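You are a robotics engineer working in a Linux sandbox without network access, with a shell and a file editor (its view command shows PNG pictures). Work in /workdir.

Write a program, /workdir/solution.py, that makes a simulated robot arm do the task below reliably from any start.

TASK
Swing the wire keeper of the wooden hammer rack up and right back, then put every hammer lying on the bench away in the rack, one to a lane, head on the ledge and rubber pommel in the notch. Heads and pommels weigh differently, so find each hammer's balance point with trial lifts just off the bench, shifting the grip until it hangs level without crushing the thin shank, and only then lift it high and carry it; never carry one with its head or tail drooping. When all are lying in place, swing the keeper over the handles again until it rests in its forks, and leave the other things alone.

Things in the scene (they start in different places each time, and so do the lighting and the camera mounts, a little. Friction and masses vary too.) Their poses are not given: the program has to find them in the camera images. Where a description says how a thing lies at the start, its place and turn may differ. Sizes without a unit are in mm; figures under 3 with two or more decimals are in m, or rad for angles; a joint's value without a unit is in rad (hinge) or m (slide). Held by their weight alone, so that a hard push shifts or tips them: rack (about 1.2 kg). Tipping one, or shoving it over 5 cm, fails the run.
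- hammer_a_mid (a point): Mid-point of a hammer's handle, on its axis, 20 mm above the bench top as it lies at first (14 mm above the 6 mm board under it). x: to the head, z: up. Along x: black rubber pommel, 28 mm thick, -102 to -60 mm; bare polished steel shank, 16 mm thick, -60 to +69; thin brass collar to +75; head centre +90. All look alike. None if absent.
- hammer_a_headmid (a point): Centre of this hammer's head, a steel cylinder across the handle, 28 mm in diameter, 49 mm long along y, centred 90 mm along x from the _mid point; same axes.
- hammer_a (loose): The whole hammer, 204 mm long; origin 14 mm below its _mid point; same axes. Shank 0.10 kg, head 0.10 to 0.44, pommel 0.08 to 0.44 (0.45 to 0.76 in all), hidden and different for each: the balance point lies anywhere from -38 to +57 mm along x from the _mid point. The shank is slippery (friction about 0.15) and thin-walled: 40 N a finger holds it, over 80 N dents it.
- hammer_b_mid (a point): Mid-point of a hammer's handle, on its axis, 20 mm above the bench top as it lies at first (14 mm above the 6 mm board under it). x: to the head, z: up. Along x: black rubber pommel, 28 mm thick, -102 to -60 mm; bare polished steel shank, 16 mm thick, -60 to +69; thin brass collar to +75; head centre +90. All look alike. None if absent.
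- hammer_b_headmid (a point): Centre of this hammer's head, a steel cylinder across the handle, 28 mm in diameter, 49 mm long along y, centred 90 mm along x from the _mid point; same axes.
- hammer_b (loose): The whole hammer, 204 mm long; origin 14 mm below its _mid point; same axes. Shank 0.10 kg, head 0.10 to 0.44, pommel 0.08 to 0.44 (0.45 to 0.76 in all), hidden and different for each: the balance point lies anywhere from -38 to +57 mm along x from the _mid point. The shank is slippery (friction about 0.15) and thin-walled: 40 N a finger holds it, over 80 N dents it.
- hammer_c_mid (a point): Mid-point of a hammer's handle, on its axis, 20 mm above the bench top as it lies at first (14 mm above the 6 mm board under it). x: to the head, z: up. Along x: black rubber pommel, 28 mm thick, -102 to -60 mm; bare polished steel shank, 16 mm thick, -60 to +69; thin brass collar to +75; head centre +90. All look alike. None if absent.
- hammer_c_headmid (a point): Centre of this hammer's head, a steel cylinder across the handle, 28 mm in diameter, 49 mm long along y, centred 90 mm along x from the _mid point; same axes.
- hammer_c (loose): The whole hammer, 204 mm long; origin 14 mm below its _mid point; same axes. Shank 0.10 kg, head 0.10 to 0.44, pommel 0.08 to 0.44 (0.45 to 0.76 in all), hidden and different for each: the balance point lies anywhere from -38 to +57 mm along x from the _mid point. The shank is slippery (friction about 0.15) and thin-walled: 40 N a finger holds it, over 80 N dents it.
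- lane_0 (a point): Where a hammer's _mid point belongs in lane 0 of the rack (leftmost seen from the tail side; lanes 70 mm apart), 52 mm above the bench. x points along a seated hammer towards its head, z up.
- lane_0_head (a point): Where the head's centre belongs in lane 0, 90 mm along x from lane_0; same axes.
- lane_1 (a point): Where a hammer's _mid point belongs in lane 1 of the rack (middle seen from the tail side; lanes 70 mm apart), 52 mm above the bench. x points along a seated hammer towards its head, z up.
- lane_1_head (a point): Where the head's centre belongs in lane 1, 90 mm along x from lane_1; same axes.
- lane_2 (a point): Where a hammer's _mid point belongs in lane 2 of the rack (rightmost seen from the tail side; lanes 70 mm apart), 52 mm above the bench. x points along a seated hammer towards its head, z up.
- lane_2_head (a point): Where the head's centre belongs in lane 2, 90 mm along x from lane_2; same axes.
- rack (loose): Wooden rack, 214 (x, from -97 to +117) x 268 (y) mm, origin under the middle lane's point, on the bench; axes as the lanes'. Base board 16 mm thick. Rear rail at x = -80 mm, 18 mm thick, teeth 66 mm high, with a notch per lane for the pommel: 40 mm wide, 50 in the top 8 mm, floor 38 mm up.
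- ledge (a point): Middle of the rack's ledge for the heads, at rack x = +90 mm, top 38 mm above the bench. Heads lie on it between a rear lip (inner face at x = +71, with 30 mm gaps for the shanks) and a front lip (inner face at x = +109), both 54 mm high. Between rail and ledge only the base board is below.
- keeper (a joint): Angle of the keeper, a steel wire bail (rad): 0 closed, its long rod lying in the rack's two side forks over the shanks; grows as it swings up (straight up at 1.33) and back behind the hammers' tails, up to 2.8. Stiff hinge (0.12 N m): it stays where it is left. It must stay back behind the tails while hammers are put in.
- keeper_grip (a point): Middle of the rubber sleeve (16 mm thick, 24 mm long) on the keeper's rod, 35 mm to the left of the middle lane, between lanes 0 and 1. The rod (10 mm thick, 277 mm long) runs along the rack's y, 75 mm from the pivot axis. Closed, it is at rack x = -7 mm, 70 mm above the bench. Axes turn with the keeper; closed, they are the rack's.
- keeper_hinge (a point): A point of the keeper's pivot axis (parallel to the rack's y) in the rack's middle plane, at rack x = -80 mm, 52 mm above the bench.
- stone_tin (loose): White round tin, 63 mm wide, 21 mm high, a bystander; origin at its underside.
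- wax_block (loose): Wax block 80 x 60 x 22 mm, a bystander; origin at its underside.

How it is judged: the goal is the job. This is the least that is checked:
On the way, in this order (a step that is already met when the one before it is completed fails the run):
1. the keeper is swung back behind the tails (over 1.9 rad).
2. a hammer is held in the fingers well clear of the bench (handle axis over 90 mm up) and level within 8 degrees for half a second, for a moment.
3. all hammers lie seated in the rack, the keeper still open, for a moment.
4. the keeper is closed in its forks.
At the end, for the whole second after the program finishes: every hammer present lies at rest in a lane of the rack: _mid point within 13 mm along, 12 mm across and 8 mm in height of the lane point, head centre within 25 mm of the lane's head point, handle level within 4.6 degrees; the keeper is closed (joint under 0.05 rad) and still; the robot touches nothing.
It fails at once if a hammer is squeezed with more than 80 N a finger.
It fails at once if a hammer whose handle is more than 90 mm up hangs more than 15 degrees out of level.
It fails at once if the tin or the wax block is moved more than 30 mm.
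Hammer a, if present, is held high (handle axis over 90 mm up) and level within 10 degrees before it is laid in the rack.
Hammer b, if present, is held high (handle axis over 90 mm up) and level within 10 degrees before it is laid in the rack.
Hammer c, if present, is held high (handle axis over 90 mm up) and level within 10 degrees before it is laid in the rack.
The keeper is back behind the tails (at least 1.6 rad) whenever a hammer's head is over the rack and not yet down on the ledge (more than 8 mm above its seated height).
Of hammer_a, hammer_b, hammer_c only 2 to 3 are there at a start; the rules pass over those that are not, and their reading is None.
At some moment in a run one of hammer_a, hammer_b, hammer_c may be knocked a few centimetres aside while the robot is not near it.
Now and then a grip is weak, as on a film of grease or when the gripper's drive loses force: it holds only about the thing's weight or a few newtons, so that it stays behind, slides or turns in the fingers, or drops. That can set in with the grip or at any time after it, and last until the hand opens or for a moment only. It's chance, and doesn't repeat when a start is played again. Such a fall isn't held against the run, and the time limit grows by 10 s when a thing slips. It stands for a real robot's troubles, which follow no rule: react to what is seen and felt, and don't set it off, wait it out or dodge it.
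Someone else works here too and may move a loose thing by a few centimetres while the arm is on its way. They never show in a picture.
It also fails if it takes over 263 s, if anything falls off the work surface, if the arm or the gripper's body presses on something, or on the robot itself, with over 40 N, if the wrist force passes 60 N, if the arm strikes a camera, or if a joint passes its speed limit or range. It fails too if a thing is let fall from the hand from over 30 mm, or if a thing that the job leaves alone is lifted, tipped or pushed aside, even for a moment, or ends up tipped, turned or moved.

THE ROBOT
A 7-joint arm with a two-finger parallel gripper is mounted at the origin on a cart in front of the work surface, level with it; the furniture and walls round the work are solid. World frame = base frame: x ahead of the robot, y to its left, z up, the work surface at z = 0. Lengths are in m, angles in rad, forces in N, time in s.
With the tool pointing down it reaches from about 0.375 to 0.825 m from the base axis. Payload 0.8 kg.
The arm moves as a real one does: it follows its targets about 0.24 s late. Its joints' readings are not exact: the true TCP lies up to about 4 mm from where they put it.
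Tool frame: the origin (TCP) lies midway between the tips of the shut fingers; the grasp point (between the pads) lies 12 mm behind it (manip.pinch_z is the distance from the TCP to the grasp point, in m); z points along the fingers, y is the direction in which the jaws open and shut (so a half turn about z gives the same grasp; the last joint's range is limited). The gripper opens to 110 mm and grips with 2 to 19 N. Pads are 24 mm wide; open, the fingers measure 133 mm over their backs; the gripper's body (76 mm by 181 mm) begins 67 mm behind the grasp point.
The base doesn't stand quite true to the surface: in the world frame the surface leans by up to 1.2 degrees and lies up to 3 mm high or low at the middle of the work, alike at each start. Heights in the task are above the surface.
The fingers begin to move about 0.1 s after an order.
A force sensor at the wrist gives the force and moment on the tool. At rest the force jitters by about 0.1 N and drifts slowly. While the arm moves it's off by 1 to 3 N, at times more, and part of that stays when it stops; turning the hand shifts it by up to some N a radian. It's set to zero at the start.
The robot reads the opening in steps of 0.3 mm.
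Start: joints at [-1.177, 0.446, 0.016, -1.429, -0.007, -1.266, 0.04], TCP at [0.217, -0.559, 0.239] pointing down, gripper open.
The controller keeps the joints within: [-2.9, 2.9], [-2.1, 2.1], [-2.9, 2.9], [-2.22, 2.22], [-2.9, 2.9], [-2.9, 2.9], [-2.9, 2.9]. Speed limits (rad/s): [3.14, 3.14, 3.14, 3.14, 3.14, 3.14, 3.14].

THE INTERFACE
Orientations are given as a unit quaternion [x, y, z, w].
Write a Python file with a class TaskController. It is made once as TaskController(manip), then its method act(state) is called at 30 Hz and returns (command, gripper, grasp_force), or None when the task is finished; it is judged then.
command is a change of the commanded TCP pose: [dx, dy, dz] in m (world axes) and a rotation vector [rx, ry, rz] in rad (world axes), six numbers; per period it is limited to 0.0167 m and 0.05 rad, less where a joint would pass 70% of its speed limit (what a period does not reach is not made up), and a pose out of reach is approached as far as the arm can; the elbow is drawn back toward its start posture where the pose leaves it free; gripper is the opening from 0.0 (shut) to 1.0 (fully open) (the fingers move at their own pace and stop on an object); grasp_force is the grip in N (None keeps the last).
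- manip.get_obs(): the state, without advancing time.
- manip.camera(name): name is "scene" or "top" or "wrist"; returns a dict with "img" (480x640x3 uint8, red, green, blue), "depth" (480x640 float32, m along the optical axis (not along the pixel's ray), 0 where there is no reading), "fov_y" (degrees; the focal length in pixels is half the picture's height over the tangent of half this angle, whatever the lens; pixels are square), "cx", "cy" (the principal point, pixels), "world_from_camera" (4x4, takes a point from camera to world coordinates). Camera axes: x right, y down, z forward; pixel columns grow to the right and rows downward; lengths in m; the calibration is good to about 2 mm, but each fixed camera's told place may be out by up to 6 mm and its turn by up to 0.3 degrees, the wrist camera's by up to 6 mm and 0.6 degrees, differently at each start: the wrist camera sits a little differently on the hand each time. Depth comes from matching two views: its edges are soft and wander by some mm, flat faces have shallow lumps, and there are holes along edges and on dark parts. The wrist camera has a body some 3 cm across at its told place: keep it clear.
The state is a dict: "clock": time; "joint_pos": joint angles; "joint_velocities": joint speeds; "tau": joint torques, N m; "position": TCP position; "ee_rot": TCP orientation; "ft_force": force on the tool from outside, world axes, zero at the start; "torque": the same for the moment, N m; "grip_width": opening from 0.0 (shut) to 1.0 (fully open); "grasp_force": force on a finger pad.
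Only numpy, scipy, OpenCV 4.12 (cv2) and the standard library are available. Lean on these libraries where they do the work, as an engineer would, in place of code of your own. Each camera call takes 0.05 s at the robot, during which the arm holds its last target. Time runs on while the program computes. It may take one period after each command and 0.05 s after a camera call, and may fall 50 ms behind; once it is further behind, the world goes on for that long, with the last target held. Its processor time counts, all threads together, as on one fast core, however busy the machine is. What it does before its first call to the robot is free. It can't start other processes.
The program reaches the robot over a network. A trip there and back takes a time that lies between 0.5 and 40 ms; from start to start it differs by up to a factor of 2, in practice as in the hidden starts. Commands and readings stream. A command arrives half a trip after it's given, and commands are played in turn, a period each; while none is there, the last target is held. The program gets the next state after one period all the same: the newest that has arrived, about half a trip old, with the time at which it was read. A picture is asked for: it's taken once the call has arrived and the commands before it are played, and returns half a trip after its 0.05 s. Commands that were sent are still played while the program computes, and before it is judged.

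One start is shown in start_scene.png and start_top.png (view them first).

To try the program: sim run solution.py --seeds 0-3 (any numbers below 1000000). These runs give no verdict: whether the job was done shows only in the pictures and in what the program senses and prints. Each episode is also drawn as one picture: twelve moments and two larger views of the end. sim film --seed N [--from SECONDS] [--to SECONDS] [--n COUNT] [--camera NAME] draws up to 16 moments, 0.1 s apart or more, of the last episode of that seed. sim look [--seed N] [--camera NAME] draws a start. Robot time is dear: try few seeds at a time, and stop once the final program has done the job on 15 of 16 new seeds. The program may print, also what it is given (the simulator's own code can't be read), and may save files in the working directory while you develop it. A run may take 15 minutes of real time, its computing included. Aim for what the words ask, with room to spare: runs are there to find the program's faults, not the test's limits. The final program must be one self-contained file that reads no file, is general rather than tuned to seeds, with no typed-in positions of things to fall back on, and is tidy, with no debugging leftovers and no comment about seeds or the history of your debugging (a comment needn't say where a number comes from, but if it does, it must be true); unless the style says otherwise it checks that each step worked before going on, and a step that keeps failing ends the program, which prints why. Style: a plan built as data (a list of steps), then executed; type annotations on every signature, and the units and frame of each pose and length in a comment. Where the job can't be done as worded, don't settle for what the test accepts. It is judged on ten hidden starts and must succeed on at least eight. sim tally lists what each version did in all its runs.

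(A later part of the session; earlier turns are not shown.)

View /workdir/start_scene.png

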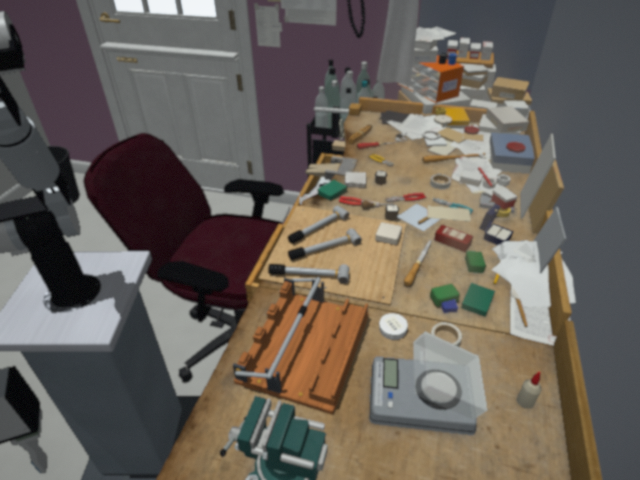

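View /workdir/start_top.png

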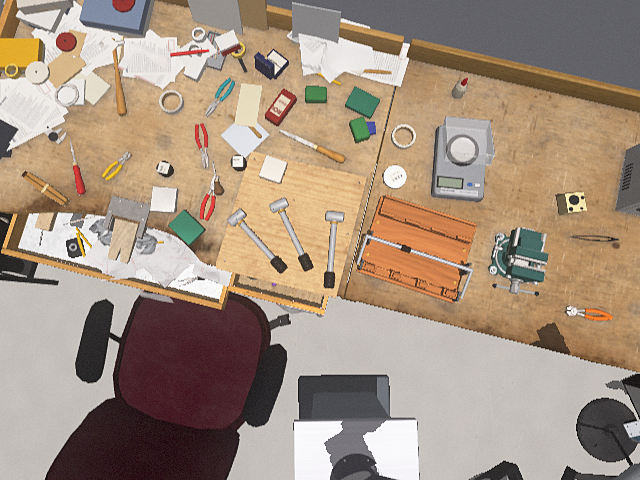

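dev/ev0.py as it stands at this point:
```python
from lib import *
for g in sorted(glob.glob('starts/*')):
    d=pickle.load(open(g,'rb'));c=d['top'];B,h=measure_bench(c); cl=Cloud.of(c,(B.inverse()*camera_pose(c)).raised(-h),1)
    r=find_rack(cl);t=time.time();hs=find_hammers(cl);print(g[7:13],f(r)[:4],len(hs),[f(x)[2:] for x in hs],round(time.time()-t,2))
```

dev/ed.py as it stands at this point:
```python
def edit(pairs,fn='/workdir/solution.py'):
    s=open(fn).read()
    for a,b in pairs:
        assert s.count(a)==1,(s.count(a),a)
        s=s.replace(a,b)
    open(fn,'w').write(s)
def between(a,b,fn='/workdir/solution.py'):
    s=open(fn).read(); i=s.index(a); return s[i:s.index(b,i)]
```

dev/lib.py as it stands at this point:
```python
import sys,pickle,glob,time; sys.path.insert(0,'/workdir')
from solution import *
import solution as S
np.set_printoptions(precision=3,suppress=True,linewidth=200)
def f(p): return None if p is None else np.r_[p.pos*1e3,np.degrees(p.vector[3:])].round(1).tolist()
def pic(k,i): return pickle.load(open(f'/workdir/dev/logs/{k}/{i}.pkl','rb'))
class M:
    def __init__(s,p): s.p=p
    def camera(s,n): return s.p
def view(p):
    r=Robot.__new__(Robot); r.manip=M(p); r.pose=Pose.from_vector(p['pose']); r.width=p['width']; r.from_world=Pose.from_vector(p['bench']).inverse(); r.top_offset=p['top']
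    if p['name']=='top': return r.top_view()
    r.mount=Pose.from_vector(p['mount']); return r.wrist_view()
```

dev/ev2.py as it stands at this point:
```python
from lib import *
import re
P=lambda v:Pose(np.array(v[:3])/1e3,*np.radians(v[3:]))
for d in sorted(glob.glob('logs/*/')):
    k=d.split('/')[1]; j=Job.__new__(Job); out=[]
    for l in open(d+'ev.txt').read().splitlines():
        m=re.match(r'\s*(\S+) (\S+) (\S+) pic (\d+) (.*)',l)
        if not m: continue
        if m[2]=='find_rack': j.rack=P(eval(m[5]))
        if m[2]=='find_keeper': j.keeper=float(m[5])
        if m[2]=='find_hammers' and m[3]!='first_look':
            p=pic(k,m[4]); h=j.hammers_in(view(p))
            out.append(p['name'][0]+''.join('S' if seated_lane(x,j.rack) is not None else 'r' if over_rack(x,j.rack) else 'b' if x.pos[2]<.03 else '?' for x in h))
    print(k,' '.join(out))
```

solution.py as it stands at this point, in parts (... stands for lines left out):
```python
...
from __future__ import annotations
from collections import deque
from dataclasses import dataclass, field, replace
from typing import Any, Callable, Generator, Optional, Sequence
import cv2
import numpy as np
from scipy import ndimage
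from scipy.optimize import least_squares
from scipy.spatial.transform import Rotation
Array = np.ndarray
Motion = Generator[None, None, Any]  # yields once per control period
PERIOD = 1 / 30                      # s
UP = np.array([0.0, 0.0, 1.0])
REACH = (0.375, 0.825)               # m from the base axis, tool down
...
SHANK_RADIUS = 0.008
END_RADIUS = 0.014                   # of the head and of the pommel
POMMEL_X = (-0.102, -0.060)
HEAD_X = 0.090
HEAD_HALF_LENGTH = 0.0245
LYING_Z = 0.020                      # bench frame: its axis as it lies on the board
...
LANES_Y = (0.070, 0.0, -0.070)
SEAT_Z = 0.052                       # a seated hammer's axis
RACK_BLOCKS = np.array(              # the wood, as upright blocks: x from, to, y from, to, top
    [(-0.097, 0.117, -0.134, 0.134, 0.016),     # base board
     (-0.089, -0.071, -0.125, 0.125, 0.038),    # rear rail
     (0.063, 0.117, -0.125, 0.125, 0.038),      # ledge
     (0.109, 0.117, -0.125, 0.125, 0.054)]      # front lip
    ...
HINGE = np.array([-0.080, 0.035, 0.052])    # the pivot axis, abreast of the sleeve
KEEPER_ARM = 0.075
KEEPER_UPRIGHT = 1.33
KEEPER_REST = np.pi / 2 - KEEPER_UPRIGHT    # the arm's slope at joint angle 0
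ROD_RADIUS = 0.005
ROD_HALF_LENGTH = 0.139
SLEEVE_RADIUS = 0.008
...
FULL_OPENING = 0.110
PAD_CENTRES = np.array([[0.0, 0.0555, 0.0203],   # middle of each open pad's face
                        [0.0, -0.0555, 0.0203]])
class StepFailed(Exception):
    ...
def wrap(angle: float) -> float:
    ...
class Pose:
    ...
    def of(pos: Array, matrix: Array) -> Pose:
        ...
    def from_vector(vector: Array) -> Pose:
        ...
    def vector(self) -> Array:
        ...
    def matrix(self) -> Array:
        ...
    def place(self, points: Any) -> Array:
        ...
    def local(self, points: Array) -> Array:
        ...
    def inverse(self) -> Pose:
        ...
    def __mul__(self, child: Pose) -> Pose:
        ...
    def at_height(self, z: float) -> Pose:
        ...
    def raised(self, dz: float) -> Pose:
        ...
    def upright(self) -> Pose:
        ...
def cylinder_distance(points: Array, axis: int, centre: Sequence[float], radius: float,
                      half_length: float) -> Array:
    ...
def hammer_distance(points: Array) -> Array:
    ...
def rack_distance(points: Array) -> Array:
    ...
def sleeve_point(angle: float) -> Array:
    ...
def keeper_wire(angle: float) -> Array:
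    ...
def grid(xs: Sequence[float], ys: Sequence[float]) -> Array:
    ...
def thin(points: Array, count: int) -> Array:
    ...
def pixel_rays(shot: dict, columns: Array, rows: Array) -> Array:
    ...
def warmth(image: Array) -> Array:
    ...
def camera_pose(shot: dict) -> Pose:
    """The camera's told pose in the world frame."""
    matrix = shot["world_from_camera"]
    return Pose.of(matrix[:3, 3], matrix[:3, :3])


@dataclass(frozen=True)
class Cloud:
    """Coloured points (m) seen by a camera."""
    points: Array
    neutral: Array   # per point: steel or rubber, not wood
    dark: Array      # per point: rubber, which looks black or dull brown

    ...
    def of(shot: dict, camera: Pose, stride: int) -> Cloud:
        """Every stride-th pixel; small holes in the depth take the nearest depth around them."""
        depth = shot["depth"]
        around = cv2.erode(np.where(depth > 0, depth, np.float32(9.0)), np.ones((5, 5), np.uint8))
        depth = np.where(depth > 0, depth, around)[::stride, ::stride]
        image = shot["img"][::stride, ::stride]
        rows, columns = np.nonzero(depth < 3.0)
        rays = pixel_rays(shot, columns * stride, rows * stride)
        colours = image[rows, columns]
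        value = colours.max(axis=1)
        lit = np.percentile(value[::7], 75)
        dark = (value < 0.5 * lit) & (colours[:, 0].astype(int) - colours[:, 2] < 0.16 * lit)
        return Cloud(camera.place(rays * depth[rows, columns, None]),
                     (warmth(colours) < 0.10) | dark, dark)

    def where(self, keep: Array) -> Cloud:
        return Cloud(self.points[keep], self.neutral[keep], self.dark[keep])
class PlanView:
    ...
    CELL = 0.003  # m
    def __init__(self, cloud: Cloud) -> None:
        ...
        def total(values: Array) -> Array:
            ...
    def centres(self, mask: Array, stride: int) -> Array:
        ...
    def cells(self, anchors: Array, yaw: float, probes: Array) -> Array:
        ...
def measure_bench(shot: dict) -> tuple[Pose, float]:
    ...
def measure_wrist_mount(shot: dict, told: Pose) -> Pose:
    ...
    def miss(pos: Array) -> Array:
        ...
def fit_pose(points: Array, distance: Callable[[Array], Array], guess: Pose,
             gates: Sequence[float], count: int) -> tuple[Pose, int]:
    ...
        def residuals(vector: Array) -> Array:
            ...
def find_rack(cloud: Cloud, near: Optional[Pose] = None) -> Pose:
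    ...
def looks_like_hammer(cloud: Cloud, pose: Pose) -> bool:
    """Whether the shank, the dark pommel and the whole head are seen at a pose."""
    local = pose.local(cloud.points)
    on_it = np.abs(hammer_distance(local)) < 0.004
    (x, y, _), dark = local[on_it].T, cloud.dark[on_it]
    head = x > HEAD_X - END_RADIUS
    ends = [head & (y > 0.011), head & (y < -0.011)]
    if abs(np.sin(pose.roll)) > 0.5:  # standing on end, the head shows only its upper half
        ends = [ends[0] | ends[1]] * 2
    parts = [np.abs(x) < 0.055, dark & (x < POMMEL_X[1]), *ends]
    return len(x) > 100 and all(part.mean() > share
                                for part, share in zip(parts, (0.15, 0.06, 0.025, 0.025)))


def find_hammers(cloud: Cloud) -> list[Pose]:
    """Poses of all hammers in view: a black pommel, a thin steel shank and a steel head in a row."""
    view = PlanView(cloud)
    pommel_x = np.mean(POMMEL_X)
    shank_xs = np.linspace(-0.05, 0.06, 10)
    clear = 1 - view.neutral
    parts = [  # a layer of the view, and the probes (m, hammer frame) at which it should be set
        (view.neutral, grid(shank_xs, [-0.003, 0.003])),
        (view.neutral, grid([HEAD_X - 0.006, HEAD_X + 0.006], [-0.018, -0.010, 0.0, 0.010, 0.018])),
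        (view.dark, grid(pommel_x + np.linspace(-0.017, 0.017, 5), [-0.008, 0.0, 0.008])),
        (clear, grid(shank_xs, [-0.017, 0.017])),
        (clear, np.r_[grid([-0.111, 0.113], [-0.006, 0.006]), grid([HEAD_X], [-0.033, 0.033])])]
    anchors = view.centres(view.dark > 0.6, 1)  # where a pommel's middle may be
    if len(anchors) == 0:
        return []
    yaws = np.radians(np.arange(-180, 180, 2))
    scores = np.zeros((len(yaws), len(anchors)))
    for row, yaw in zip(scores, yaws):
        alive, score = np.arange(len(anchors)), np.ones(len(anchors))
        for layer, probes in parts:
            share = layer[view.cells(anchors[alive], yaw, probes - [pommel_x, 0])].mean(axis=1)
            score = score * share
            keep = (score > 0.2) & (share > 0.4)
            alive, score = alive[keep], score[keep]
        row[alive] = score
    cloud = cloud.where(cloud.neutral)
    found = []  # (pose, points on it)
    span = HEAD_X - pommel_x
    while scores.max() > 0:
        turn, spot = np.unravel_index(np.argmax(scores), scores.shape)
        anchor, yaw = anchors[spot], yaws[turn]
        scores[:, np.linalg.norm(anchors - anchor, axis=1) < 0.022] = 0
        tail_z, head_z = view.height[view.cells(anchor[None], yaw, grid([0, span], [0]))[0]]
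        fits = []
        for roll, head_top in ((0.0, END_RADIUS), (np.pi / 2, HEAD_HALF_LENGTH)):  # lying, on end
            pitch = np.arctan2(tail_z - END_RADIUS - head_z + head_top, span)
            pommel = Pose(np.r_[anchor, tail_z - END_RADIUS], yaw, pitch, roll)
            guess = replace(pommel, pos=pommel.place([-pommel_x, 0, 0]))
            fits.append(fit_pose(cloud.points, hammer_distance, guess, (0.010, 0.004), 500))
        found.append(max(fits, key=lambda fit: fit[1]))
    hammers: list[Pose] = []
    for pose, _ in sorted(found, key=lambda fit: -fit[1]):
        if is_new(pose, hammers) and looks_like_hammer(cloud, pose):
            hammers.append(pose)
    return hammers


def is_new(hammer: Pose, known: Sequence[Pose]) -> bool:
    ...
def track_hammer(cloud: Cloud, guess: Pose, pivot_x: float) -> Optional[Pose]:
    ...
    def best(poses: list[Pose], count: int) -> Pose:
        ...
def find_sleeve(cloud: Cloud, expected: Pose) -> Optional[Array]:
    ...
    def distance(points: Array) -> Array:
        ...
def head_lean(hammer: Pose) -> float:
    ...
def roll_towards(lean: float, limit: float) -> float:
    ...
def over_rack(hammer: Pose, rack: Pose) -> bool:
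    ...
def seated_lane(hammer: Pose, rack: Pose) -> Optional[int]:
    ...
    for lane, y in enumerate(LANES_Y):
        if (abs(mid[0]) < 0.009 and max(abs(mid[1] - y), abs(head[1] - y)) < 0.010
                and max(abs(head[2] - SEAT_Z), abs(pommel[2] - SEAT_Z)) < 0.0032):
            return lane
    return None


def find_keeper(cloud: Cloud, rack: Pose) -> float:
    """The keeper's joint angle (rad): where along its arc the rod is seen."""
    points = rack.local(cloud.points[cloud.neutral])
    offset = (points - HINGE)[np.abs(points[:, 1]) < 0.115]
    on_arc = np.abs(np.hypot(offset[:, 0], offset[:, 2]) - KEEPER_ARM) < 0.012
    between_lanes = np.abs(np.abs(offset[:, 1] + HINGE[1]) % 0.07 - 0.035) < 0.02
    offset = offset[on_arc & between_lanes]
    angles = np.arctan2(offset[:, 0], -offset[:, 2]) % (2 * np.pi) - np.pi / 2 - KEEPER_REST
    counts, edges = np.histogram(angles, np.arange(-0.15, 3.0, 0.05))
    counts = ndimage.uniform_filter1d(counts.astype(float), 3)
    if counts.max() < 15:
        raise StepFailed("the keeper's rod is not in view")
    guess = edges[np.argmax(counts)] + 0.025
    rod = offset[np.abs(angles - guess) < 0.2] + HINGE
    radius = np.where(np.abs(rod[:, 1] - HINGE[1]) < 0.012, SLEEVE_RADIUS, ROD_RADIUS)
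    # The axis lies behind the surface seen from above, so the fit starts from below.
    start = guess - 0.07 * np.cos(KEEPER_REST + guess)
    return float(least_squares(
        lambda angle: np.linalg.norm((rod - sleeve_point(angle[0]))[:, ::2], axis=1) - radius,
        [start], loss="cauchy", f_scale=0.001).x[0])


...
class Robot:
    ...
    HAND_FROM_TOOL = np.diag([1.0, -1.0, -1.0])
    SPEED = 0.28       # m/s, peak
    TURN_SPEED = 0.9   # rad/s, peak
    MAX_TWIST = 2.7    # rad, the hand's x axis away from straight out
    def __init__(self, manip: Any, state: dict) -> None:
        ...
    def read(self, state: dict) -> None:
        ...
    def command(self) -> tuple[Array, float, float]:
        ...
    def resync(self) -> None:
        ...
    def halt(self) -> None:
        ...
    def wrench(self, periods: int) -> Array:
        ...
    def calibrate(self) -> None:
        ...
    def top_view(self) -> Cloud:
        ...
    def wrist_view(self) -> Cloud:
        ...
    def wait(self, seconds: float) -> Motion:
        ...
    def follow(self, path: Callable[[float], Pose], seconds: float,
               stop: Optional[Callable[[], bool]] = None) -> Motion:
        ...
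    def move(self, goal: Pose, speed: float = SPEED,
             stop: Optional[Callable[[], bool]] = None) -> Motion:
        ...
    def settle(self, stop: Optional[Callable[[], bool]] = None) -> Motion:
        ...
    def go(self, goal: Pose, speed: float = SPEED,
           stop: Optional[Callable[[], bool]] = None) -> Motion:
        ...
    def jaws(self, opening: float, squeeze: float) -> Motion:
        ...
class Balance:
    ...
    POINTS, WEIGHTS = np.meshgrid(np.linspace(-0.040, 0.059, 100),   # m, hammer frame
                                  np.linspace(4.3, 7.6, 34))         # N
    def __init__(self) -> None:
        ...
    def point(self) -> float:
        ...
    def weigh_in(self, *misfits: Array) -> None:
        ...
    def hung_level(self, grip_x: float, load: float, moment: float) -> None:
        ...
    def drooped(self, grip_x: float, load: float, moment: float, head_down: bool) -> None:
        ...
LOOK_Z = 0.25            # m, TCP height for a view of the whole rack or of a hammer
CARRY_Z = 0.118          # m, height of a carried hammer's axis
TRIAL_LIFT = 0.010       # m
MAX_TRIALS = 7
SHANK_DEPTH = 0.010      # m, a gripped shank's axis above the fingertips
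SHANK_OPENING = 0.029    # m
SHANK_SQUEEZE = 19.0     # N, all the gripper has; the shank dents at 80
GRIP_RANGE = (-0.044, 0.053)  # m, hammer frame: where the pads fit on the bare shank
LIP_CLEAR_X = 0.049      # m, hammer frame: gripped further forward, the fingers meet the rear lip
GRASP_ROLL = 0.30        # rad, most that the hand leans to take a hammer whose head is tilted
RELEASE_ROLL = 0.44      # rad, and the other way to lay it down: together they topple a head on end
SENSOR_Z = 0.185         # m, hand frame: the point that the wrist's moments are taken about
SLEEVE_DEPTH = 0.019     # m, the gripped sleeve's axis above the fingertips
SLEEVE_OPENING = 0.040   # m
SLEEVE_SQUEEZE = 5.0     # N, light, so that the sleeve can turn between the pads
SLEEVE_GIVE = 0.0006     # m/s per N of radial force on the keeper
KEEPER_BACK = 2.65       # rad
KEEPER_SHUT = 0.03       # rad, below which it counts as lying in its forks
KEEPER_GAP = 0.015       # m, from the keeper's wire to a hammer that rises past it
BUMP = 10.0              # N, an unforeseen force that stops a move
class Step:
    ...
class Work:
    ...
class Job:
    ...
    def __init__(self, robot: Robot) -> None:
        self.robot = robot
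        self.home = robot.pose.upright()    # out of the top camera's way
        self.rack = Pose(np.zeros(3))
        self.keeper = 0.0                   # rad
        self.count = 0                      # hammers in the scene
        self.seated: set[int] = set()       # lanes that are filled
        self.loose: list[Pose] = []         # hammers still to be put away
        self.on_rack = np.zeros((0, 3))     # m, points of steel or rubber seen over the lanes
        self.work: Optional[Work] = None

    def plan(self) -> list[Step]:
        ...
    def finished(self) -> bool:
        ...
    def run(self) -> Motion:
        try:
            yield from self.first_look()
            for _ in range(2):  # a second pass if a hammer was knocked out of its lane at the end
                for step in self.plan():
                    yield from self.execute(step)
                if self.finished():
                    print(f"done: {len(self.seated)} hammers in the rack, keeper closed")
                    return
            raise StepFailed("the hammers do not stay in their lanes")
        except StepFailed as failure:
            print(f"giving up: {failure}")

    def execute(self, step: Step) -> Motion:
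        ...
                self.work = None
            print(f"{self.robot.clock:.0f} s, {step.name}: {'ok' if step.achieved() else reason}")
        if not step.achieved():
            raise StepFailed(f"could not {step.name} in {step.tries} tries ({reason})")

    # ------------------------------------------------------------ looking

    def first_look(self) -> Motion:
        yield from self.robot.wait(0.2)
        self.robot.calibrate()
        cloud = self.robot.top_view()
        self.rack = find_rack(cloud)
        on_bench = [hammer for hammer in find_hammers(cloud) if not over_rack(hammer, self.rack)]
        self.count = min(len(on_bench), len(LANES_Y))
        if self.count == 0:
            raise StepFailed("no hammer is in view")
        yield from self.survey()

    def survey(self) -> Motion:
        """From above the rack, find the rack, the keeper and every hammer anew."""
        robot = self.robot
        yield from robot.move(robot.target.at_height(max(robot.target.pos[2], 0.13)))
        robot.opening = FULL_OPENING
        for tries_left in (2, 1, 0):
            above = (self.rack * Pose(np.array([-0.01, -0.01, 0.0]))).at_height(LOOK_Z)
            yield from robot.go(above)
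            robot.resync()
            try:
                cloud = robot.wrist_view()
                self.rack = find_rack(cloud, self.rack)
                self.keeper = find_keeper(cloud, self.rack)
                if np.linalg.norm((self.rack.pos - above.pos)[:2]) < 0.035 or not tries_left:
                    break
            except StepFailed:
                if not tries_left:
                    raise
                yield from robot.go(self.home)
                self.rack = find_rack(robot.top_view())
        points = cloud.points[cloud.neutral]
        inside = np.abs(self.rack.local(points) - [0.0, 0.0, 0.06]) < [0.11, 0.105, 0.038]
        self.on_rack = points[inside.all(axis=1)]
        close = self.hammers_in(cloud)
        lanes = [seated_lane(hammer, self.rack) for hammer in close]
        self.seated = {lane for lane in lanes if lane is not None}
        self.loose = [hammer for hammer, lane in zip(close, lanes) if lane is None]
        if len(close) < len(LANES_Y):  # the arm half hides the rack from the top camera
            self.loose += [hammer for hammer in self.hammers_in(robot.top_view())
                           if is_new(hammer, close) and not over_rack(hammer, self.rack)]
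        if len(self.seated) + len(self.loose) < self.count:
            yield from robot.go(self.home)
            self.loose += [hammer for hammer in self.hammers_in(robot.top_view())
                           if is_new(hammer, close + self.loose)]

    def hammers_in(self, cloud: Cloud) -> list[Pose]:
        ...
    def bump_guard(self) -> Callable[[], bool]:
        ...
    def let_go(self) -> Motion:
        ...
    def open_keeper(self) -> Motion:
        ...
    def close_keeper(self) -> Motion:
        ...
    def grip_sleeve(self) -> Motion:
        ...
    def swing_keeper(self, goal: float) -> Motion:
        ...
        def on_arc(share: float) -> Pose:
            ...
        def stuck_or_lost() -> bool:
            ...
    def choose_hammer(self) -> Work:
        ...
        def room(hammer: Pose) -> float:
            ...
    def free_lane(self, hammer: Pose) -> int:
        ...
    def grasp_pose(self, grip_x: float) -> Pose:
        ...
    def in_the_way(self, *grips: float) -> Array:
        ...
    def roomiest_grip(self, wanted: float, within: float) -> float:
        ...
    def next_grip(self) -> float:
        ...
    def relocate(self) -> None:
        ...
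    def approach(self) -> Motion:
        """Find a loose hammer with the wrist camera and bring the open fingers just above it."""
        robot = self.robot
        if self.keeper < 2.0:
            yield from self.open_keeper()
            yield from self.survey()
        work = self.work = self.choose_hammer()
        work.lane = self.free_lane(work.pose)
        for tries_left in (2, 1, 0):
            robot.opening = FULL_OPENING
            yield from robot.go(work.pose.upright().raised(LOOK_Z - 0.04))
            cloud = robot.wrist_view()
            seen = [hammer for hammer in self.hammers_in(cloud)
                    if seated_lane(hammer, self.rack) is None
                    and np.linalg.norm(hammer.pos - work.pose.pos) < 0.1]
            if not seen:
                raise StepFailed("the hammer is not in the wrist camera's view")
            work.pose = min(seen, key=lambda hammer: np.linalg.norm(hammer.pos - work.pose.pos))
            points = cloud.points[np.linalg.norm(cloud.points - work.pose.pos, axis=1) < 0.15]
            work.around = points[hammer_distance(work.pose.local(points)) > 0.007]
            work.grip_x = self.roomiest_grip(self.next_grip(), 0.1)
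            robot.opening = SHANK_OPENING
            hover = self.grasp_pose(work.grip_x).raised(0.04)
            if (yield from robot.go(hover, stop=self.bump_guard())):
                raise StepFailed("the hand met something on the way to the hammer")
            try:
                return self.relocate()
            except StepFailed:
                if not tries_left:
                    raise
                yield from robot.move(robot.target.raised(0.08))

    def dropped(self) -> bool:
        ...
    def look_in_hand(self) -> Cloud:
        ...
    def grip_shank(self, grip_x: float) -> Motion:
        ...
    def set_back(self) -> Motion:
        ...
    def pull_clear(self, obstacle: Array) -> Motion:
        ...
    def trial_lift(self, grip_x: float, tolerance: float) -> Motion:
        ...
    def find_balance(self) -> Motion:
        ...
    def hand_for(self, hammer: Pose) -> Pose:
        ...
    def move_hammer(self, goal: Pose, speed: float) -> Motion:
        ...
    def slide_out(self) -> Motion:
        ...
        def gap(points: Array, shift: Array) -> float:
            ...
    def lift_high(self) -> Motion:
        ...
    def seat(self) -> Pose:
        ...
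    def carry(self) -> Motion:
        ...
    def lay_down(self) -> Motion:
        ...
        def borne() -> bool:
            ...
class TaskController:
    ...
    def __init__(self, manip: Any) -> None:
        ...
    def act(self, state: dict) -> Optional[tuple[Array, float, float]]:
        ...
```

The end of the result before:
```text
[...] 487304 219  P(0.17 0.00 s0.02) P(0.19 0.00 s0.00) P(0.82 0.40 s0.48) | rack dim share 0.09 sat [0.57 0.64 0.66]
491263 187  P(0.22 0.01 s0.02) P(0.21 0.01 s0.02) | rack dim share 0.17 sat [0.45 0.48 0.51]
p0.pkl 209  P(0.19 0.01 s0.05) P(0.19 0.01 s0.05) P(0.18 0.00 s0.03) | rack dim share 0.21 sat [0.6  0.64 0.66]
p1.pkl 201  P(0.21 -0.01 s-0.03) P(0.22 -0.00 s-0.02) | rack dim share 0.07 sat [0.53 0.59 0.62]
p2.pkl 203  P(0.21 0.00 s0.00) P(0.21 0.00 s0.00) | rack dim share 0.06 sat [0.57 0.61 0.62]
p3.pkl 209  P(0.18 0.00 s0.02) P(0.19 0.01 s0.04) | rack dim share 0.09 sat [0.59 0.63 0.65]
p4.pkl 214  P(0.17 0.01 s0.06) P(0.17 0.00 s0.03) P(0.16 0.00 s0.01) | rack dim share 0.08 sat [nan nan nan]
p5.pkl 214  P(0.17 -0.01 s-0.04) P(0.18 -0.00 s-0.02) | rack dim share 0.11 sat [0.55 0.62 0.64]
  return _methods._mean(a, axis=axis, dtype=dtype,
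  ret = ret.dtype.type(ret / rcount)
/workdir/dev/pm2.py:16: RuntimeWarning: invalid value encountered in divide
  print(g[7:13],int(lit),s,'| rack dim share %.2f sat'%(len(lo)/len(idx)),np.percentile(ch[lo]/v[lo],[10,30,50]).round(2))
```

```bash
cd /workdir/dev && python3 ev0.py > /tmp/e0a.txt; python3 ev2.py > /tmp/e2a.txt; cp ../solution.py v16.py; python3 - <<'E'
from ed import *
edit([("""    dark: Array      # per point: rubber, which looks black or dull brown
""","""    dark: Array      # per point: may be rubber, which looks black or, under a lamp, dull brown
"""),
("""        lit = np.percentile(value[::7], 75)
        dark = (value < 0.5 * lit) & (colours[:, 0].astype(int) - colours[:, 2] < 0.16 * lit)
        return Cloud(camera.place(rays * depth[rows, columns, None]),
                     (warmth(colours) < 0.10) | dark, dark)
""","""        lit = np.percentile(value[::7], 75)
        tint = colours[:, 0].astype(int) - colours[:, 2]
        black = (value < 0.5 * lit) & (tint < 0.16 * lit)
        brown = (value < 0.68 * lit) & (tint > 0.15 * value) & (tint < 0.42 * value)
        return Cloud(camera.place(rays * depth[rows, columns, None]),
                     (warmth(colours) < 0.10) | black, black | brown)
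"""),
("    cloud = cloud.where(cloud.neutral)\n    found","    cloud = cloud.where(cloud.neutral | cloud.dark)\n    found"),
("(0.15, 0.06, 0.025, 0.025)","(0.15, 0.06, 0.018, 0.018)")])
E
python3 ev0.py > /tmp/e0b.txt; python3 ev2.py > /tmp/e2b.txt; cat /tmp/e0a.txt; echo; cat /tmp/e0b.txt; diff /tmp/e2a.txt /tmp/e2b.txt; cat /tmp/e2b.txt
```

```text
455735 [600.1, -181.2, -1.2, -14.1] 4 [[14.6, 6.6, -1.4, 7.6], [14.9, 31.3, -1.1, -2.7], [13.2, 13.3, 0.1, 7.8], [54.7, -104.7, 4.0, -30.8]] 0.81
456046 [537.0, -179.3, -1.7, -8.7] 2 [[13.7, 13.1, 0.4, 4.4], [15.4, -7.3, -1.3, -6.1]] 0.57
458738 [584.9, -188.6, -1.9, -8.8] 3 [[12.6, 33.2, 0.9, 3.4], [15.8, 11.9, 0.6, -1.0], [15.1, 4.1, -1.4, 12.5]] 1.07
458854 [584.1, -180.1, -0.9, -14.0] 2 [[15.0, 26.7, 1.2, 2.8], [13.2, 58.1, 0.2, 8.7]] 0.4
460727 [587.8, -198.0, -1.7, -13.3] 2 [[14.9, 35.2, 0.8, 1.4], [16.1, -9.3, 0.8, 0.5]] 0.35
461899 [557.7, -178.8, -2.9, -23.9] 2 [[13.6, 1.9, -0.4, 0.4], [14.7, 43.0, 1.5, -2.8]] 0.35
463701 [564.2, -182.3, -1.3, -22.5] 2 [[15.9, -3.4, -0.6, 8.0], [14.1, 25.6, -2.0, 17.9]] 0.38
464482 [586.9, -175.4, -1.3, -15.2] 2 [[15.4, 14.6, -0.2, -17.7], [15.0, 2.7, 0.2, 1.0]] 0.41
465879 [553.0, -181.1, -2.1, -13.4] 2 [[13.3, 28.5, -1.0, -1.9], [14.8, 41.8, 2.0, -2.8]] 0.38
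466279 [540.9, -153.9, -2.1, -16.6] 2 [[11.9, 7.6, -0.9, -11.3], [15.9, 31.2, -1.7, -0.1]] 0.32
466620 [530.6, -177.4, -1.5, -11.4] 3 [[14.0, 34.3, -0.5, -4.3], [15.2, 5.3, 0.2, 2.2], [15.5, 17.5, -1.3, 0.9]] 0.47
468159 [556.9, -202.7, -1.8, -11.4] 2 [[15.4, -18.8, -1.7, -14.7], [13.7, 3.7, -0.1, 3.1]] 0.51
473321 [565.9, -172.6, -0.6, -12.3] 2 [[15.5, -17.8, 0.8, -17.8], [15.6, 6.7, 0.7, 10.6]] 0.39
473909 [529.9, -181.4, -2.1, -10.7] 2 [[13.0, 3.0, -0.1, 158.2], [15.0, 4.3, 0.6, -3.1]] 0.38
481624 [538.9, -190.0, -1.0, -14.8] 3 [[12.9, 17.3, 0.5, -1.0], [12.5, -9.3, 0.3, -11.5], [12.9, 31.2, -0.2, 4.8]] 0.53
483167 [586.3, -175.9, -1.7, -8.2] 3 [[15.9, 17.4, 0.4, -14.7], [14.3, 17.1, -0.7, 16.8], [13.2, 33.1, 0.7, -11.3]] 0.56
483917 [569.4, -169.2, -2.2, -9.6] 2 [[14.6, -8.8, -0.9, -2.5], [14.5, 18.9, -1.1, -4.8]] 0.39
484396 [579.2, -195.6, -1.5, -19.8] 2 [[14.6, 18.7, -0.7, 10.0], [15.1, 1.4, -0.4, 12.0]] 0.42
484823 [581.9, -153.2, -1.3, -26.6] 3 [[14.5, 6.5, -0.7, 170.8], [13.9, 16.1, 0.2, -0.3], [14.5, 31.0, 0.4, -1.5]] 0.41
487304 [614.1, -168.9, -1.7, -7.7] 3 [[14.1, 35.1, -0.1, 3.3], [15.0, 27.6, -0.4, -5.4], [13.3, 5.5, -1.0, 150.7]] 0.54
491263 [562.5, -197.9, -1.5, -8.6] 2 [[15.5, -3.8, -0.7, -0.6], [14.6, 50.9, 0.9, -11.8]] 0.31
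p0.pkl [553.3, -179.5, -1.8, -18.3] 3 [[15.0, 39.4, -0.6, -5.8], [14.9, 8.3, -1.2, 1.7], [14.8, -10.6, 0.8, -15.5]] 0.45
p1.pkl [542.8, -176.6, -1.9, -24.1] 2 [[15.3, 22.1, -0.7, 10.7], [14.6, 32.5, 0.4, -4.9]] 0.32
p2.pkl [583.0, -172.0, -2.0, -9.6] 2 [[14.9, 7.7, -0.2, -0.5], [15.2, 24.8, 0.5, -0.9]] 0.35
p3.pkl [596.5, -177.0, -1.4, -9.6] 2 [[15.3, 40.7, 0.6, -0.7], [15.2, 16.2, -0.5, -9.4]] 0.39
p4.pkl [537.4, -188.0, -2.0, -17.5] 3 [[14.1, 39.2, 0.3, 7.5], [14.4, 13.6, 0.6, -8.2], [14.0, 1.0, -0.5, -10.3]] 0.51
p5.pkl [566.8, -177.7, -2.9, -24.4] 2 [[12.9, 21.7, 0.8, 9.0], [13.2, 42.1, 0.3, 5.6]] 0.42

455735 [600.1, -181.2, -1.2, -14.1] 4 [[15.0, 31.4, -1.2, -2.5], [14.5, 6.6, -1.2, 8.5], [13.4, 13.3, -0.1, 2.0], [54.7, -104.6, 4.0, -30.6]] 1.43
456046 [537.0, -179.3, -1.7, -8.7] 2 [[13.6, 13.0, 0.4, 7.2], [15.4, -7.6, -1.3, -6.1]] 0.47
458738 [584.9, -188.6, -1.9, -8.8] 3 [[15.8, 11.6, 0.6, 2.9], [12.5, 33.4, 1.0, 5.8], [15.0, 4.0, -1.4, 12.6]] 1.6
458854 [584.1, -180.1, -0.9, -14.0] 3 [[15.2, 26.1, 1.3, 6.8], [15.3, 9.4, -0.1, -6.4], [13.0, 57.9, 0.1, 8.6]] 0.46
460727 [587.8, -198.0, -1.7, -13.3] 2 [[14.6, 35.4, 0.6, 1.6], [15.9, -9.1, 0.8, -0.2]] 0.36
461899 [557.7, -178.8, -2.9, -23.9] 2 [[13.6, 2.2, -0.3, -0.7], [14.6, 42.7, 1.2, -3.4]] 0.38
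463701 [564.2, -182.3, -1.3, -22.5] 2 [[14.1, 25.8, -2.0, 11.0], [15.7, -3.4, -0.5, 9.6]] 0.36
464482 [586.9, -175.4, -1.3, -15.2] 2 [[15.4, 14.2, -0.4, -11.6], [14.7, 1.8, -0.0, 1.4]] 0.49
465879 [553.0, -181.1, -2.1, -13.4] 2 [[13.2, 28.2, -1.0, -1.7], [15.1, 41.6, 2.0, -4.2]] 0.42
466279 [540.9, -153.9, -2.1, -16.6] 2 [[11.8, 7.7, -0.8, -10.6], [15.5, 31.8, -1.9, -2.0]] 0.44
466620 [530.6, -177.4, -1.5, -11.4] 3 [[13.7, 34.2, -0.7, -0.9], [15.2, 5.1, 0.4, 0.6], [15.2, 17.6, -1.2, 2.3]] 0.86
468159 [556.9, -202.7, -1.8, -11.4] 2 [[15.4, -18.3, -1.6, -14.6], [13.8, 3.9, -0.2, 2.3]] 0.53
473321 [565.9, -172.6, -0.6, -12.3] 2 [[15.3, 6.5, 0.5, 16.9], [15.4, -17.9, 0.7, 159.4]] 0.47
473909 [529.9, -181.4, -2.1, -10.7] 2 [[15.2, 4.0, 0.5, -4.8], [13.1, 3.2, 0.0, 156.1]] 0.4
481624 [538.9, -190.0, -1.0, -14.8] 3 [[12.9, 17.0, 0.5, -0.1], [12.5, -9.3, 0.2, -11.9], [12.8, 31.0, -0.2, 3.5]] 0.57
483167 [586.3, -175.9, -1.7, -8.2] 3 [[14.2, 17.3, -0.6, 21.0], [15.5, 17.4, 0.1, -14.9], [13.3, 32.9, 0.8, -10.2]] 0.62
483917 [569.4, -169.2, -2.2, -9.6] 2 [[14.6, -9.0, -0.6, -1.1], [15.0, 19.4, -0.9, -6.8]] 0.42
484396 [579.2, -195.6, -1.5, -19.8] 2 [[14.7, 18.9, -0.6, 9.2], [15.2, 1.6, -0.4, 10.5]] 0.41
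484823 [581.9, -153.2, -1.3, -26.6] 3 [[14.6, 6.1, -0.7, -6.9], [14.0, 16.0, 0.3, -1.0], [14.3, 31.3, 0.3, -1.5]] 0.46
487304 [614.1, -168.9, -1.7, -7.7] 3 [[13.3, 5.0, -0.7, -17.1], [14.2, 35.0, -0.2, 3.0], [15.2, 27.5, -0.4, -5.9]] 0.73
491263 [562.5, -197.9, -1.5, -8.6] 2 [[13.7, 49.9, 0.1, -13.5], [15.4, -3.3, -0.7, -2.8]] 0.54
p0.pkl [553.3, -179.5, -1.8, -18.3] 3 [[15.1, 39.2, -0.6, -5.2], [14.7, -10.5, 0.7, -16.5], [14.9, 7.9, -1.2, 1.0]] 0.53
p1.pkl [542.8, -176.6, -1.9, -24.1] 2 [[15.3, 22.1, -0.7, 10.1], [14.5, 32.3, 0.5, -1.1]] 0.32
p2.pkl [583.0, -172.0, -2.0, -9.6] 2 [[15.5, 25.1, -0.2, -12.8], [14.9, 7.4, -0.3, 1.6]] 0.39
p3.pkl [596.5, -177.0, -1.4, -9.6] 2 [[15.2, 40.7, 0.8, -1.5], [15.0, 16.1, -0.6, -3.3]] 0.48
p4.pkl [537.4, -188.0, -2.0, -17.5] 3 [[14.2, 39.3, 0.3, 7.3], [14.4, 13.5, 0.4, -6.8], [14.0, 1.2, -0.4, -5.5]] 0.59
p5.pkl [566.8, -177.7, -2.9, -24.4] 3 [[13.0, 22.1, 0.5, -0.4], [13.3, 41.6, 0.5, 8.8], [50.5, -111.2, 6.6, 89.7]] 0.58
1c1
< 452377 w tbbb w tbbb wbbb wS tbbr wbb wSr tbrr wrS
---
> 452377 w tbbb w tbbb wbbb wS tbbr wbb wrS tbrr wrS
3,9c3,9
< 460053 w tbb w tbb wbb w tbb wbb wS trb wb wSS trr wSS trr
< 461261 w tbbb w tbbb wbbb wS trbb wbb wSS trb wb wSSS wSSS
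< 461899 w tbb w tbb wbb wS trb wb wSS tr wSS tr
< 465312 w tbbb w tbbb wbbb wS trbb wbb wSS trb wSb wSSS wSSS
< 465879 w tbb w tbb wbb wS tbr wb wSS tr wSS trr
< 469050 w tbb w tbb wbb wr trb wr wS trb wb wSS tr wSS tr
< 470945 w tbb w tbb wbb wS tbr wb wS trb wb wSS trr wSS trr
---
> 460053 w tbb w tbb wbb w tbb wbb wS tbr wb wSS trr wSS trr
> 461261 w tbbb w tbbb wbbb wS trbb wbb wSS trbr wb wSSS wSSS
> 461899 w tbb w tbb wbb wS tbr wb wSS tr wSS tr
> 465312 w tbbb w tbbb wbbb wS trbb wbb wSS trb wbS wSSS wSSS
> 465879 w tbb w tbb wbb wS tbr wb wSS trr wSS trr
> 469050 w tbb w tbb wbb wr tbr wr wS trb wb wSS tr wSS tr
> 470945 w tbb w tbb? wbb wS tbr wb wS trb wb wSS trr wSS trbr
14c14
< 486145 w tbb w tbb wbb wS tbr wb wSS trr wSS tr wSS trr wSS trr
---
> 486145 w tbb w tbb wbb wS tbr wb wSS trr wSS trr wSS trr wSS trr
452377 w tbbb w tbbb wbbb wS tbbr wbb wrS tbrr wrS
458836 w tbb w tbb wbb wS trb wb wSS trr wSS tr
460053 w tbb w tbb wbb w tbb wbb wS tbr wb wSS trr wSS trr
461261 w tbbb w tbbb wbbb wS trbb wbb wSS trbr wb wSSS wSSS
461899 w tbb w tbb wbb wS tbr wb wSS tr wSS tr
465312 w tbbb w tbbb wbbb wS trbb wbb wSS trb wbS wSSS wSSS
465879 w tbb w tbb wbb wS tbr wb wSS trr wSS trr
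469050 w tbb w tbb wbb wr tbr wr wS trb wb wSS tr wSS tr
470945 w tbb w tbb? wbb wS tbr wb wS trb wb wSS trr wSS trbr
473909 w tbb w tbb wbb wb tbb wbb wb tbb wbb wS tbr wb wSS trr wSS trr
484391 w tbbb w tbbb wbb wS tbbr wbb wSS trb wb wSSS wSSS
484823 w tbbb w tbbb wbb w tbbb wbb wS tbbr wbb wSS tbr wb wSSS wSSS
485678 w tbb w tbb wbb wr tbr wbr wr tbS wb wrS tr wrS trr
486145 w tbb w tbb wbb wS tbr wb wSS trr wSS trr wSS trr wSS trr
486548 w tbb w tbb wbb wS tbr wb wSS tr wSS trr
```

```bash
cd /workdir/dev && cat > fp.py <<'E'
from lib import *
import re
P=lambda v:Pose(np.array(v[:3])/1e3,*np.radians(v[3:]))
def shares(cloud,pose):
    cloud=cloud.where(cloud.neutral|cloud.dark)
    local = pose.local(cloud.points); on=np.abs(hammer_distance(local))<.004
    (x,y,_),dark=local[on].T,cloud.dark[on]; head=x>HEAD_X-END_RADIUS
    ends=[head&(y>.011),head&(y<-.011)]
    if abs(np.sin(pose.roll))>.5: ends=[ends[0]|ends[1]]*2
    return len(x),np.array([p.mean() for p in [np.abs(x)<.055,dark&(x<POMMEL_X[1]),*ends]]+[dark[np.abs(x)<.055].mean(),dark[head].mean()])
for d in sorted(glob.glob('logs/*/')):
    k=d.split('/')[1]; j=Job.__new__(Job)
    for l in open(d+'ev.txt').read().splitlines():
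        m=re.match(r'\s*(\S+) (\S+) (\S+) pic (\d+) (.*)',l)
        if not m: continue
        if m[2]=='find_rack': j.rack=P(eval(m[5]))
        if m[2]=='find_keeper': j.keeper=float(m[5])
        if m[2]=='find_hammers' and m[3]!='first_look':
            p=pic(k,m[4]); v=view(p)
            for x in j.hammers_in(v):
                c='S' if seated_lane(x,j.rack) is not None else 'r' if over_rack(x,j.rack) else 'b' if x.pos[2]<.03 else '?'
                print(k,m[4],p['name'][0]+c,f(x),*shares(v,x))
E
python3 fp.py > /tmp/fp.txt; grep -E "^470945|^461261" /tmp/fp.txt | grep " t"; python3 - <<'E'
import re,numpy as np
R=[]
for l in open('/tmp/fp.txt'):
    m=re.match(r'(\S+) (\S+) (\S+) \[(.*?)\] (\d+) \[(.*)\]',l); R.append((m[3],int(m[5]),*map(float,m[6].split())))
for c in sorted({r[0] for r in R}):
    a=np.array([r[1:] for r in R if r[0]==c]); print(c,len(a)); print(np.percentile(a,[0,2,50,98,100],axis=0).round(3).tolist())
E
```

```text
461261 4 tb [621.4, 250.8, 13.6, 39.5, -0.8, 9.3] 556 [0.388 0.243 0.077 0.083 0.102 0.089]
461261 4 tb [632.1, 159.0, 14.4, 13.4, 0.3, 6.8] 512 [0.365 0.264 0.096 0.072 0.059 0.086]
461261 4 tb [594.2, 81.2, 15.0, 0.5, -0.2, -13.4] 509 [0.397 0.222 0.075 0.094 0.109 0.121]
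461261 8 tb [632.5, 159.6, 14.4, 13.5, 1.0, -3.1] 546 [0.379 0.26  0.086 0.086 0.077 0.082]
461261 8 tb [620.6, 249.9, 13.4, 39.3, -0.2, 19.3] 516 [0.395 0.231 0.093 0.066 0.108 0.103]
461261 8 tb [593.0, 81.3, 13.9, 1.7, -0.5, -18.4] 482 [0.405 0.203 0.052 0.124 0.128 0.116]
461261 20 tr [564.4, -128.7, 45.8, -19.0, -0.5, 1.1] 546 [0.366 0.26  0.104 0.07  0.25  0.103]
461261 20 tb [630.3, 159.6, 15.0, 12.9, 0.4, 3.0] 516 [0.399 0.25  0.093 0.068 0.058 0.088]
461261 20 tb [593.5, 79.7, 15.2, 1.5, -0.3, -2.0] 494 [0.399 0.211 0.091 0.069 0.112 0.151]
461261 31 tr [564.8, -127.8, 47.0, -18.9, 0.0, -2.5] 509 [0.336 0.253 0.112 0.086 0.187 0.117]
461261 31 tb [595.0, 80.8, 14.1, 0.9, -1.4, -8.2] 507 [0.41  0.223 0.073 0.091 0.111 0.136]
461261 31 tr [541.9, -187.0, 40.6, -15.6, 3.2, 90.2] 308 [0.299 0.442 0.218 0.218 0.239 0.055]
470945 4 tb [601.0, 228.7, 14.7, 41.3, -0.6, -0.8] 570 [0.407 0.253 0.054 0.086 0.103 0.146]
470945 4 tb [589.3, 103.0, 14.7, 15.7, -0.5, -2.2] 569 [0.367 0.246 0.077 0.102 0.148 0.134]
470945 8 tb [599.4, 228.5, 13.6, 40.7, 1.2, -16.7] 578 [0.398 0.254 0.055 0.107 0.104 0.145]
470945 8 tb [589.6, 102.7, 15.6, 15.3, -0.0, 0.6] 542 [0.363 0.279 0.092 0.065 0.152 0.132]
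470945 8 t? [575.9, -382.4, 63.1, -77.7, -15.0, 25.6] 145 [0.207 0.138 0.379 0.041 0.733 0.31 ]
470945 21 tb [606.2, 93.3, 16.3, 15.3, 0.6, -5.9] 537 [0.371 0.248 0.089 0.088 0.161 0.16 ]
470945 21 tr [601.6, -96.6, 46.5, -6.8, -0.3, -8.5] 521 [0.359 0.269 0.046 0.117 0.027 0.052]
470945 27 tr [602.5, -98.3, 47.1, -7.6, -1.5, -4.6] 536 [0.377 0.257 0.069 0.095 0.089 0.085]
470945 27 tb [609.0, 93.7, 16.6, 15.7, 0.2, -8.0] 530 [0.375 0.255 0.072 0.098 0.146 0.146]
470945 40 tr [601.6, -97.8, 46.6, -9.2, -1.5, -5.4] 548 [0.359 0.257 0.089 0.088 0.071 0.089]
470945 40 tr [592.8, -175.1, 48.2, -8.4, -0.3, -22.6] 364 [0.266 0.371 0.093 0.085 0.031 0.042]
470945 44 tr [600.3, -98.5, 46.1, -8.6, -0.9, 3.5] 534 [0.345 0.258 0.101 0.086 0.082 0.086]
470945 44 tb [750.8, -212.2, 21.6, 70.2, 8.9, 6.9] 418 [0.249 0.084 0.117 0.112 0.298 0.   ]
470945 44 tr [593.5, -176.1, 50.2, -9.0, -0.8, -15.8] 314 [0.21  0.446 0.121 0.057 0.015 0.03 ]
t? 1
[[145.0, 0.207, 0.138, 0.379, 0.041, 0.733, 0.31], [145.0, 0.207, 0.138, 0.379, 0.041, 0.733, 0.31], [145.0, 0.207, 0.138, 0.379, 0.041, 0.733, 0.31], [145.0, 0.207, 0.138, 0.379, 0.041, 0.733, 0.31], [145.0, 0.207, 0.138, 0.379, 0.041, 0.733, 0.31]]
tS 1
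[[477.0, 0.329, 0.229, 0.132, 0.088, 0.376, 0.147], [477.0, 0.329, 0.229, 0.132, 0.088, 0.376, 0.147], [477.0, 0.329, 0.229, 0.132, 0.088, 0.376, 0.147], [477.0, 0.329, 0.229, 0.132, 0.088, 0.376, 0.147], [477.0, 0.329, 0.229, 0.132, 0.088, 0.376, 0.147]]
tb 108
[[418.0, 0.249, 0.084, 0.038, 0.049, 0.0, 0.0], [467.38, 0.352, 0.188, 0.04, 0.062, 0.011, 0.027], [543.5, 0.388, 0.244, 0.076, 0.089, 0.08, 0.094], [597.0, 0.421, 0.282, 0.114, 0.126, 0.16, 0.171], [598.0, 0.453, 0.308, 0.132, 0.135, 0.298, 0.217]]
tr 61
[[279.0, 0.159, 0.203, 0.043, 0.02, 0.012, 0.0], [290.4, 0.171, 0.21, 0.051, 0.023, 0.017, 0.006], [515.0, 0.337, 0.26, 0.109, 0.086, 0.085, 0.089], [555.2, 0.396, 0.528, 0.213, 0.213, 0.745, 0.179], [596.0, 0.415, 0.566, 0.232, 0.232, 0.781, 0.223]]
wS 92
[[1965.0, 0.326, 0.146, 0.071, 0.086, 0.0, 0.001], [1991.64, 0.329, 0.202, 0.073, 0.09, 0.0, 0.004], [2171.0, 0.357, 0.214, 0.08, 0.112, 0.022, 0.051], [2324.72, 0.371, 0.227, 0.106, 0.128, 0.089, 0.098], [2586.0, 0.387, 0.232, 0.139, 0.129, 0.098, 0.143]]
wb 69
[[1043.0, 0.171, 0.12, 0.043, 0.046, 0.004, 0.0], [1398.16, 0.183, 0.17, 0.051, 0.048, 0.005, 0.001], [2068.0, 0.371, 0.216, 0.085, 0.094, 0.076, 0.043], [2350.68, 0.462, 0.295, 0.196, 0.187, 0.563, 0.331], [2451.0, 0.488, 0.306, 0.279, 0.279, 0.709, 0.986]]
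wr 9
[[1627.0, 0.347, 0.201, 0.069, 0.073, 0.0, 0.001], [1673.88, 0.348, 0.201, 0.069, 0.073, 0.0, 0.001], [2141.0, 0.366, 0.216, 0.115, 0.136, 0.043, 0.02], [2555.64, 0.435, 0.248, 0.211, 0.211, 0.124, 0.201], [2611.0, 0.439, 0.248, 0.213, 0.213, 0.126, 0.233]]
```

```bash
cd /workdir/dev && python3 - <<'E'
from ed import *
edit([("""len(x) > 100 and all(part.mean() > share
                                for part, share in zip(parts, (0.15, 0.06, 0.018, 0.018)))""",
"""len(x) > 200 and all(part.mean() > share
                                for part, share in zip(parts, (0.15, 0.10, 0.018, 0.018)))"""),
("""        self.on_rack = np.zeros((0, 3)) ""","""        self.look_alikes: list[Pose] = []   # sightings from afar that a close look did not bear out
        self.on_rack = np.zeros((0, 3)) """),
("""                           if is_new(hammer, close) and not over_rack(hammer, self.rack)]""",
"""                           if is_new(hammer, close + self.look_alikes)
                           and not over_rack(hammer, self.rack)]"""),
("""            if not seen:
                raise StepFailed("the hammer is not in""","""            if not seen:
                self.look_alikes.append(work.pose)
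                raise StepFailed("the hammer is not in""")])
E
python3 ev0.py | awk '{print $1,$6}' | tr '\n' ';'; echo; python3 ev2.py; awk 'length>104' ../solution.py; cd ..; md5sum solution.py
```

```text
455735 4;456046 2;458738 3;458854 3;460727 2;461899 2;463701 2;464482 2;465879 2;466279 2;466620 3;468159 2;473321 2;473909 2;481624 3;483167 3;483917 2;484396 2;484823 3;487304 3;491263 2;p0.pkl 3;p1.pkl 2;p2.pkl 2;p3.pkl 2;p4.pkl 3;p5.pkl 3;
452377 w tbbb w tbbb wbbb wS tbbr wbb wrS tbrr wrS
458836 w tbb w tbb wbb wS trb wb wSS trr wSS tr
460053 w tbb w tbb wbb w tbb wbb wS tbr wb wSS trr wSS trr
461261 w tbbb w tbbb wbbb wS trbb wbb wSS trbr wb wSSS wSSS
461899 w tbb w tbb wbb wS tbr wb wSS tr wSS tr
465312 w tbbb w tbbb wbbb wS trbb wbb wSS trb wbS wSSS wSSS
465879 w tbb w tbb wbb wS tbr wb wSS trr wSS trr
469050 w tbb w tbb wbb wr tbr wr wS trb wb wSS tr wSS tr
470945 w tbb w tbb wbb wS tbr wb wS trb wb wSS trr wSS trr
473909 w tbb w tbb wbb wb tbb wbb wb tbb wbb wS tbr wb wSS trr wSS trr
484391 w tbbb w tbbb wbb wS tbbr wbb wSS trb wb wSSS wSSS
484823 w tbbb w tbbb wbb w tbbb wbb wS tbbr wbb wSS tbr wb wSSS wSSS
485678 w tbb w tbb wbb wr tbr wbr wr tbS wb wrS tr wrS trr
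486145 w tbb w tbb wbb wS tbr wb wSS trr wSS trr wSS trr wSS trr
486548 w tbb w tbb wbb wS tbr wb wSS tr wSS trr
6a3d3af21e58a82973735155db9fc6a0  solution.py
```

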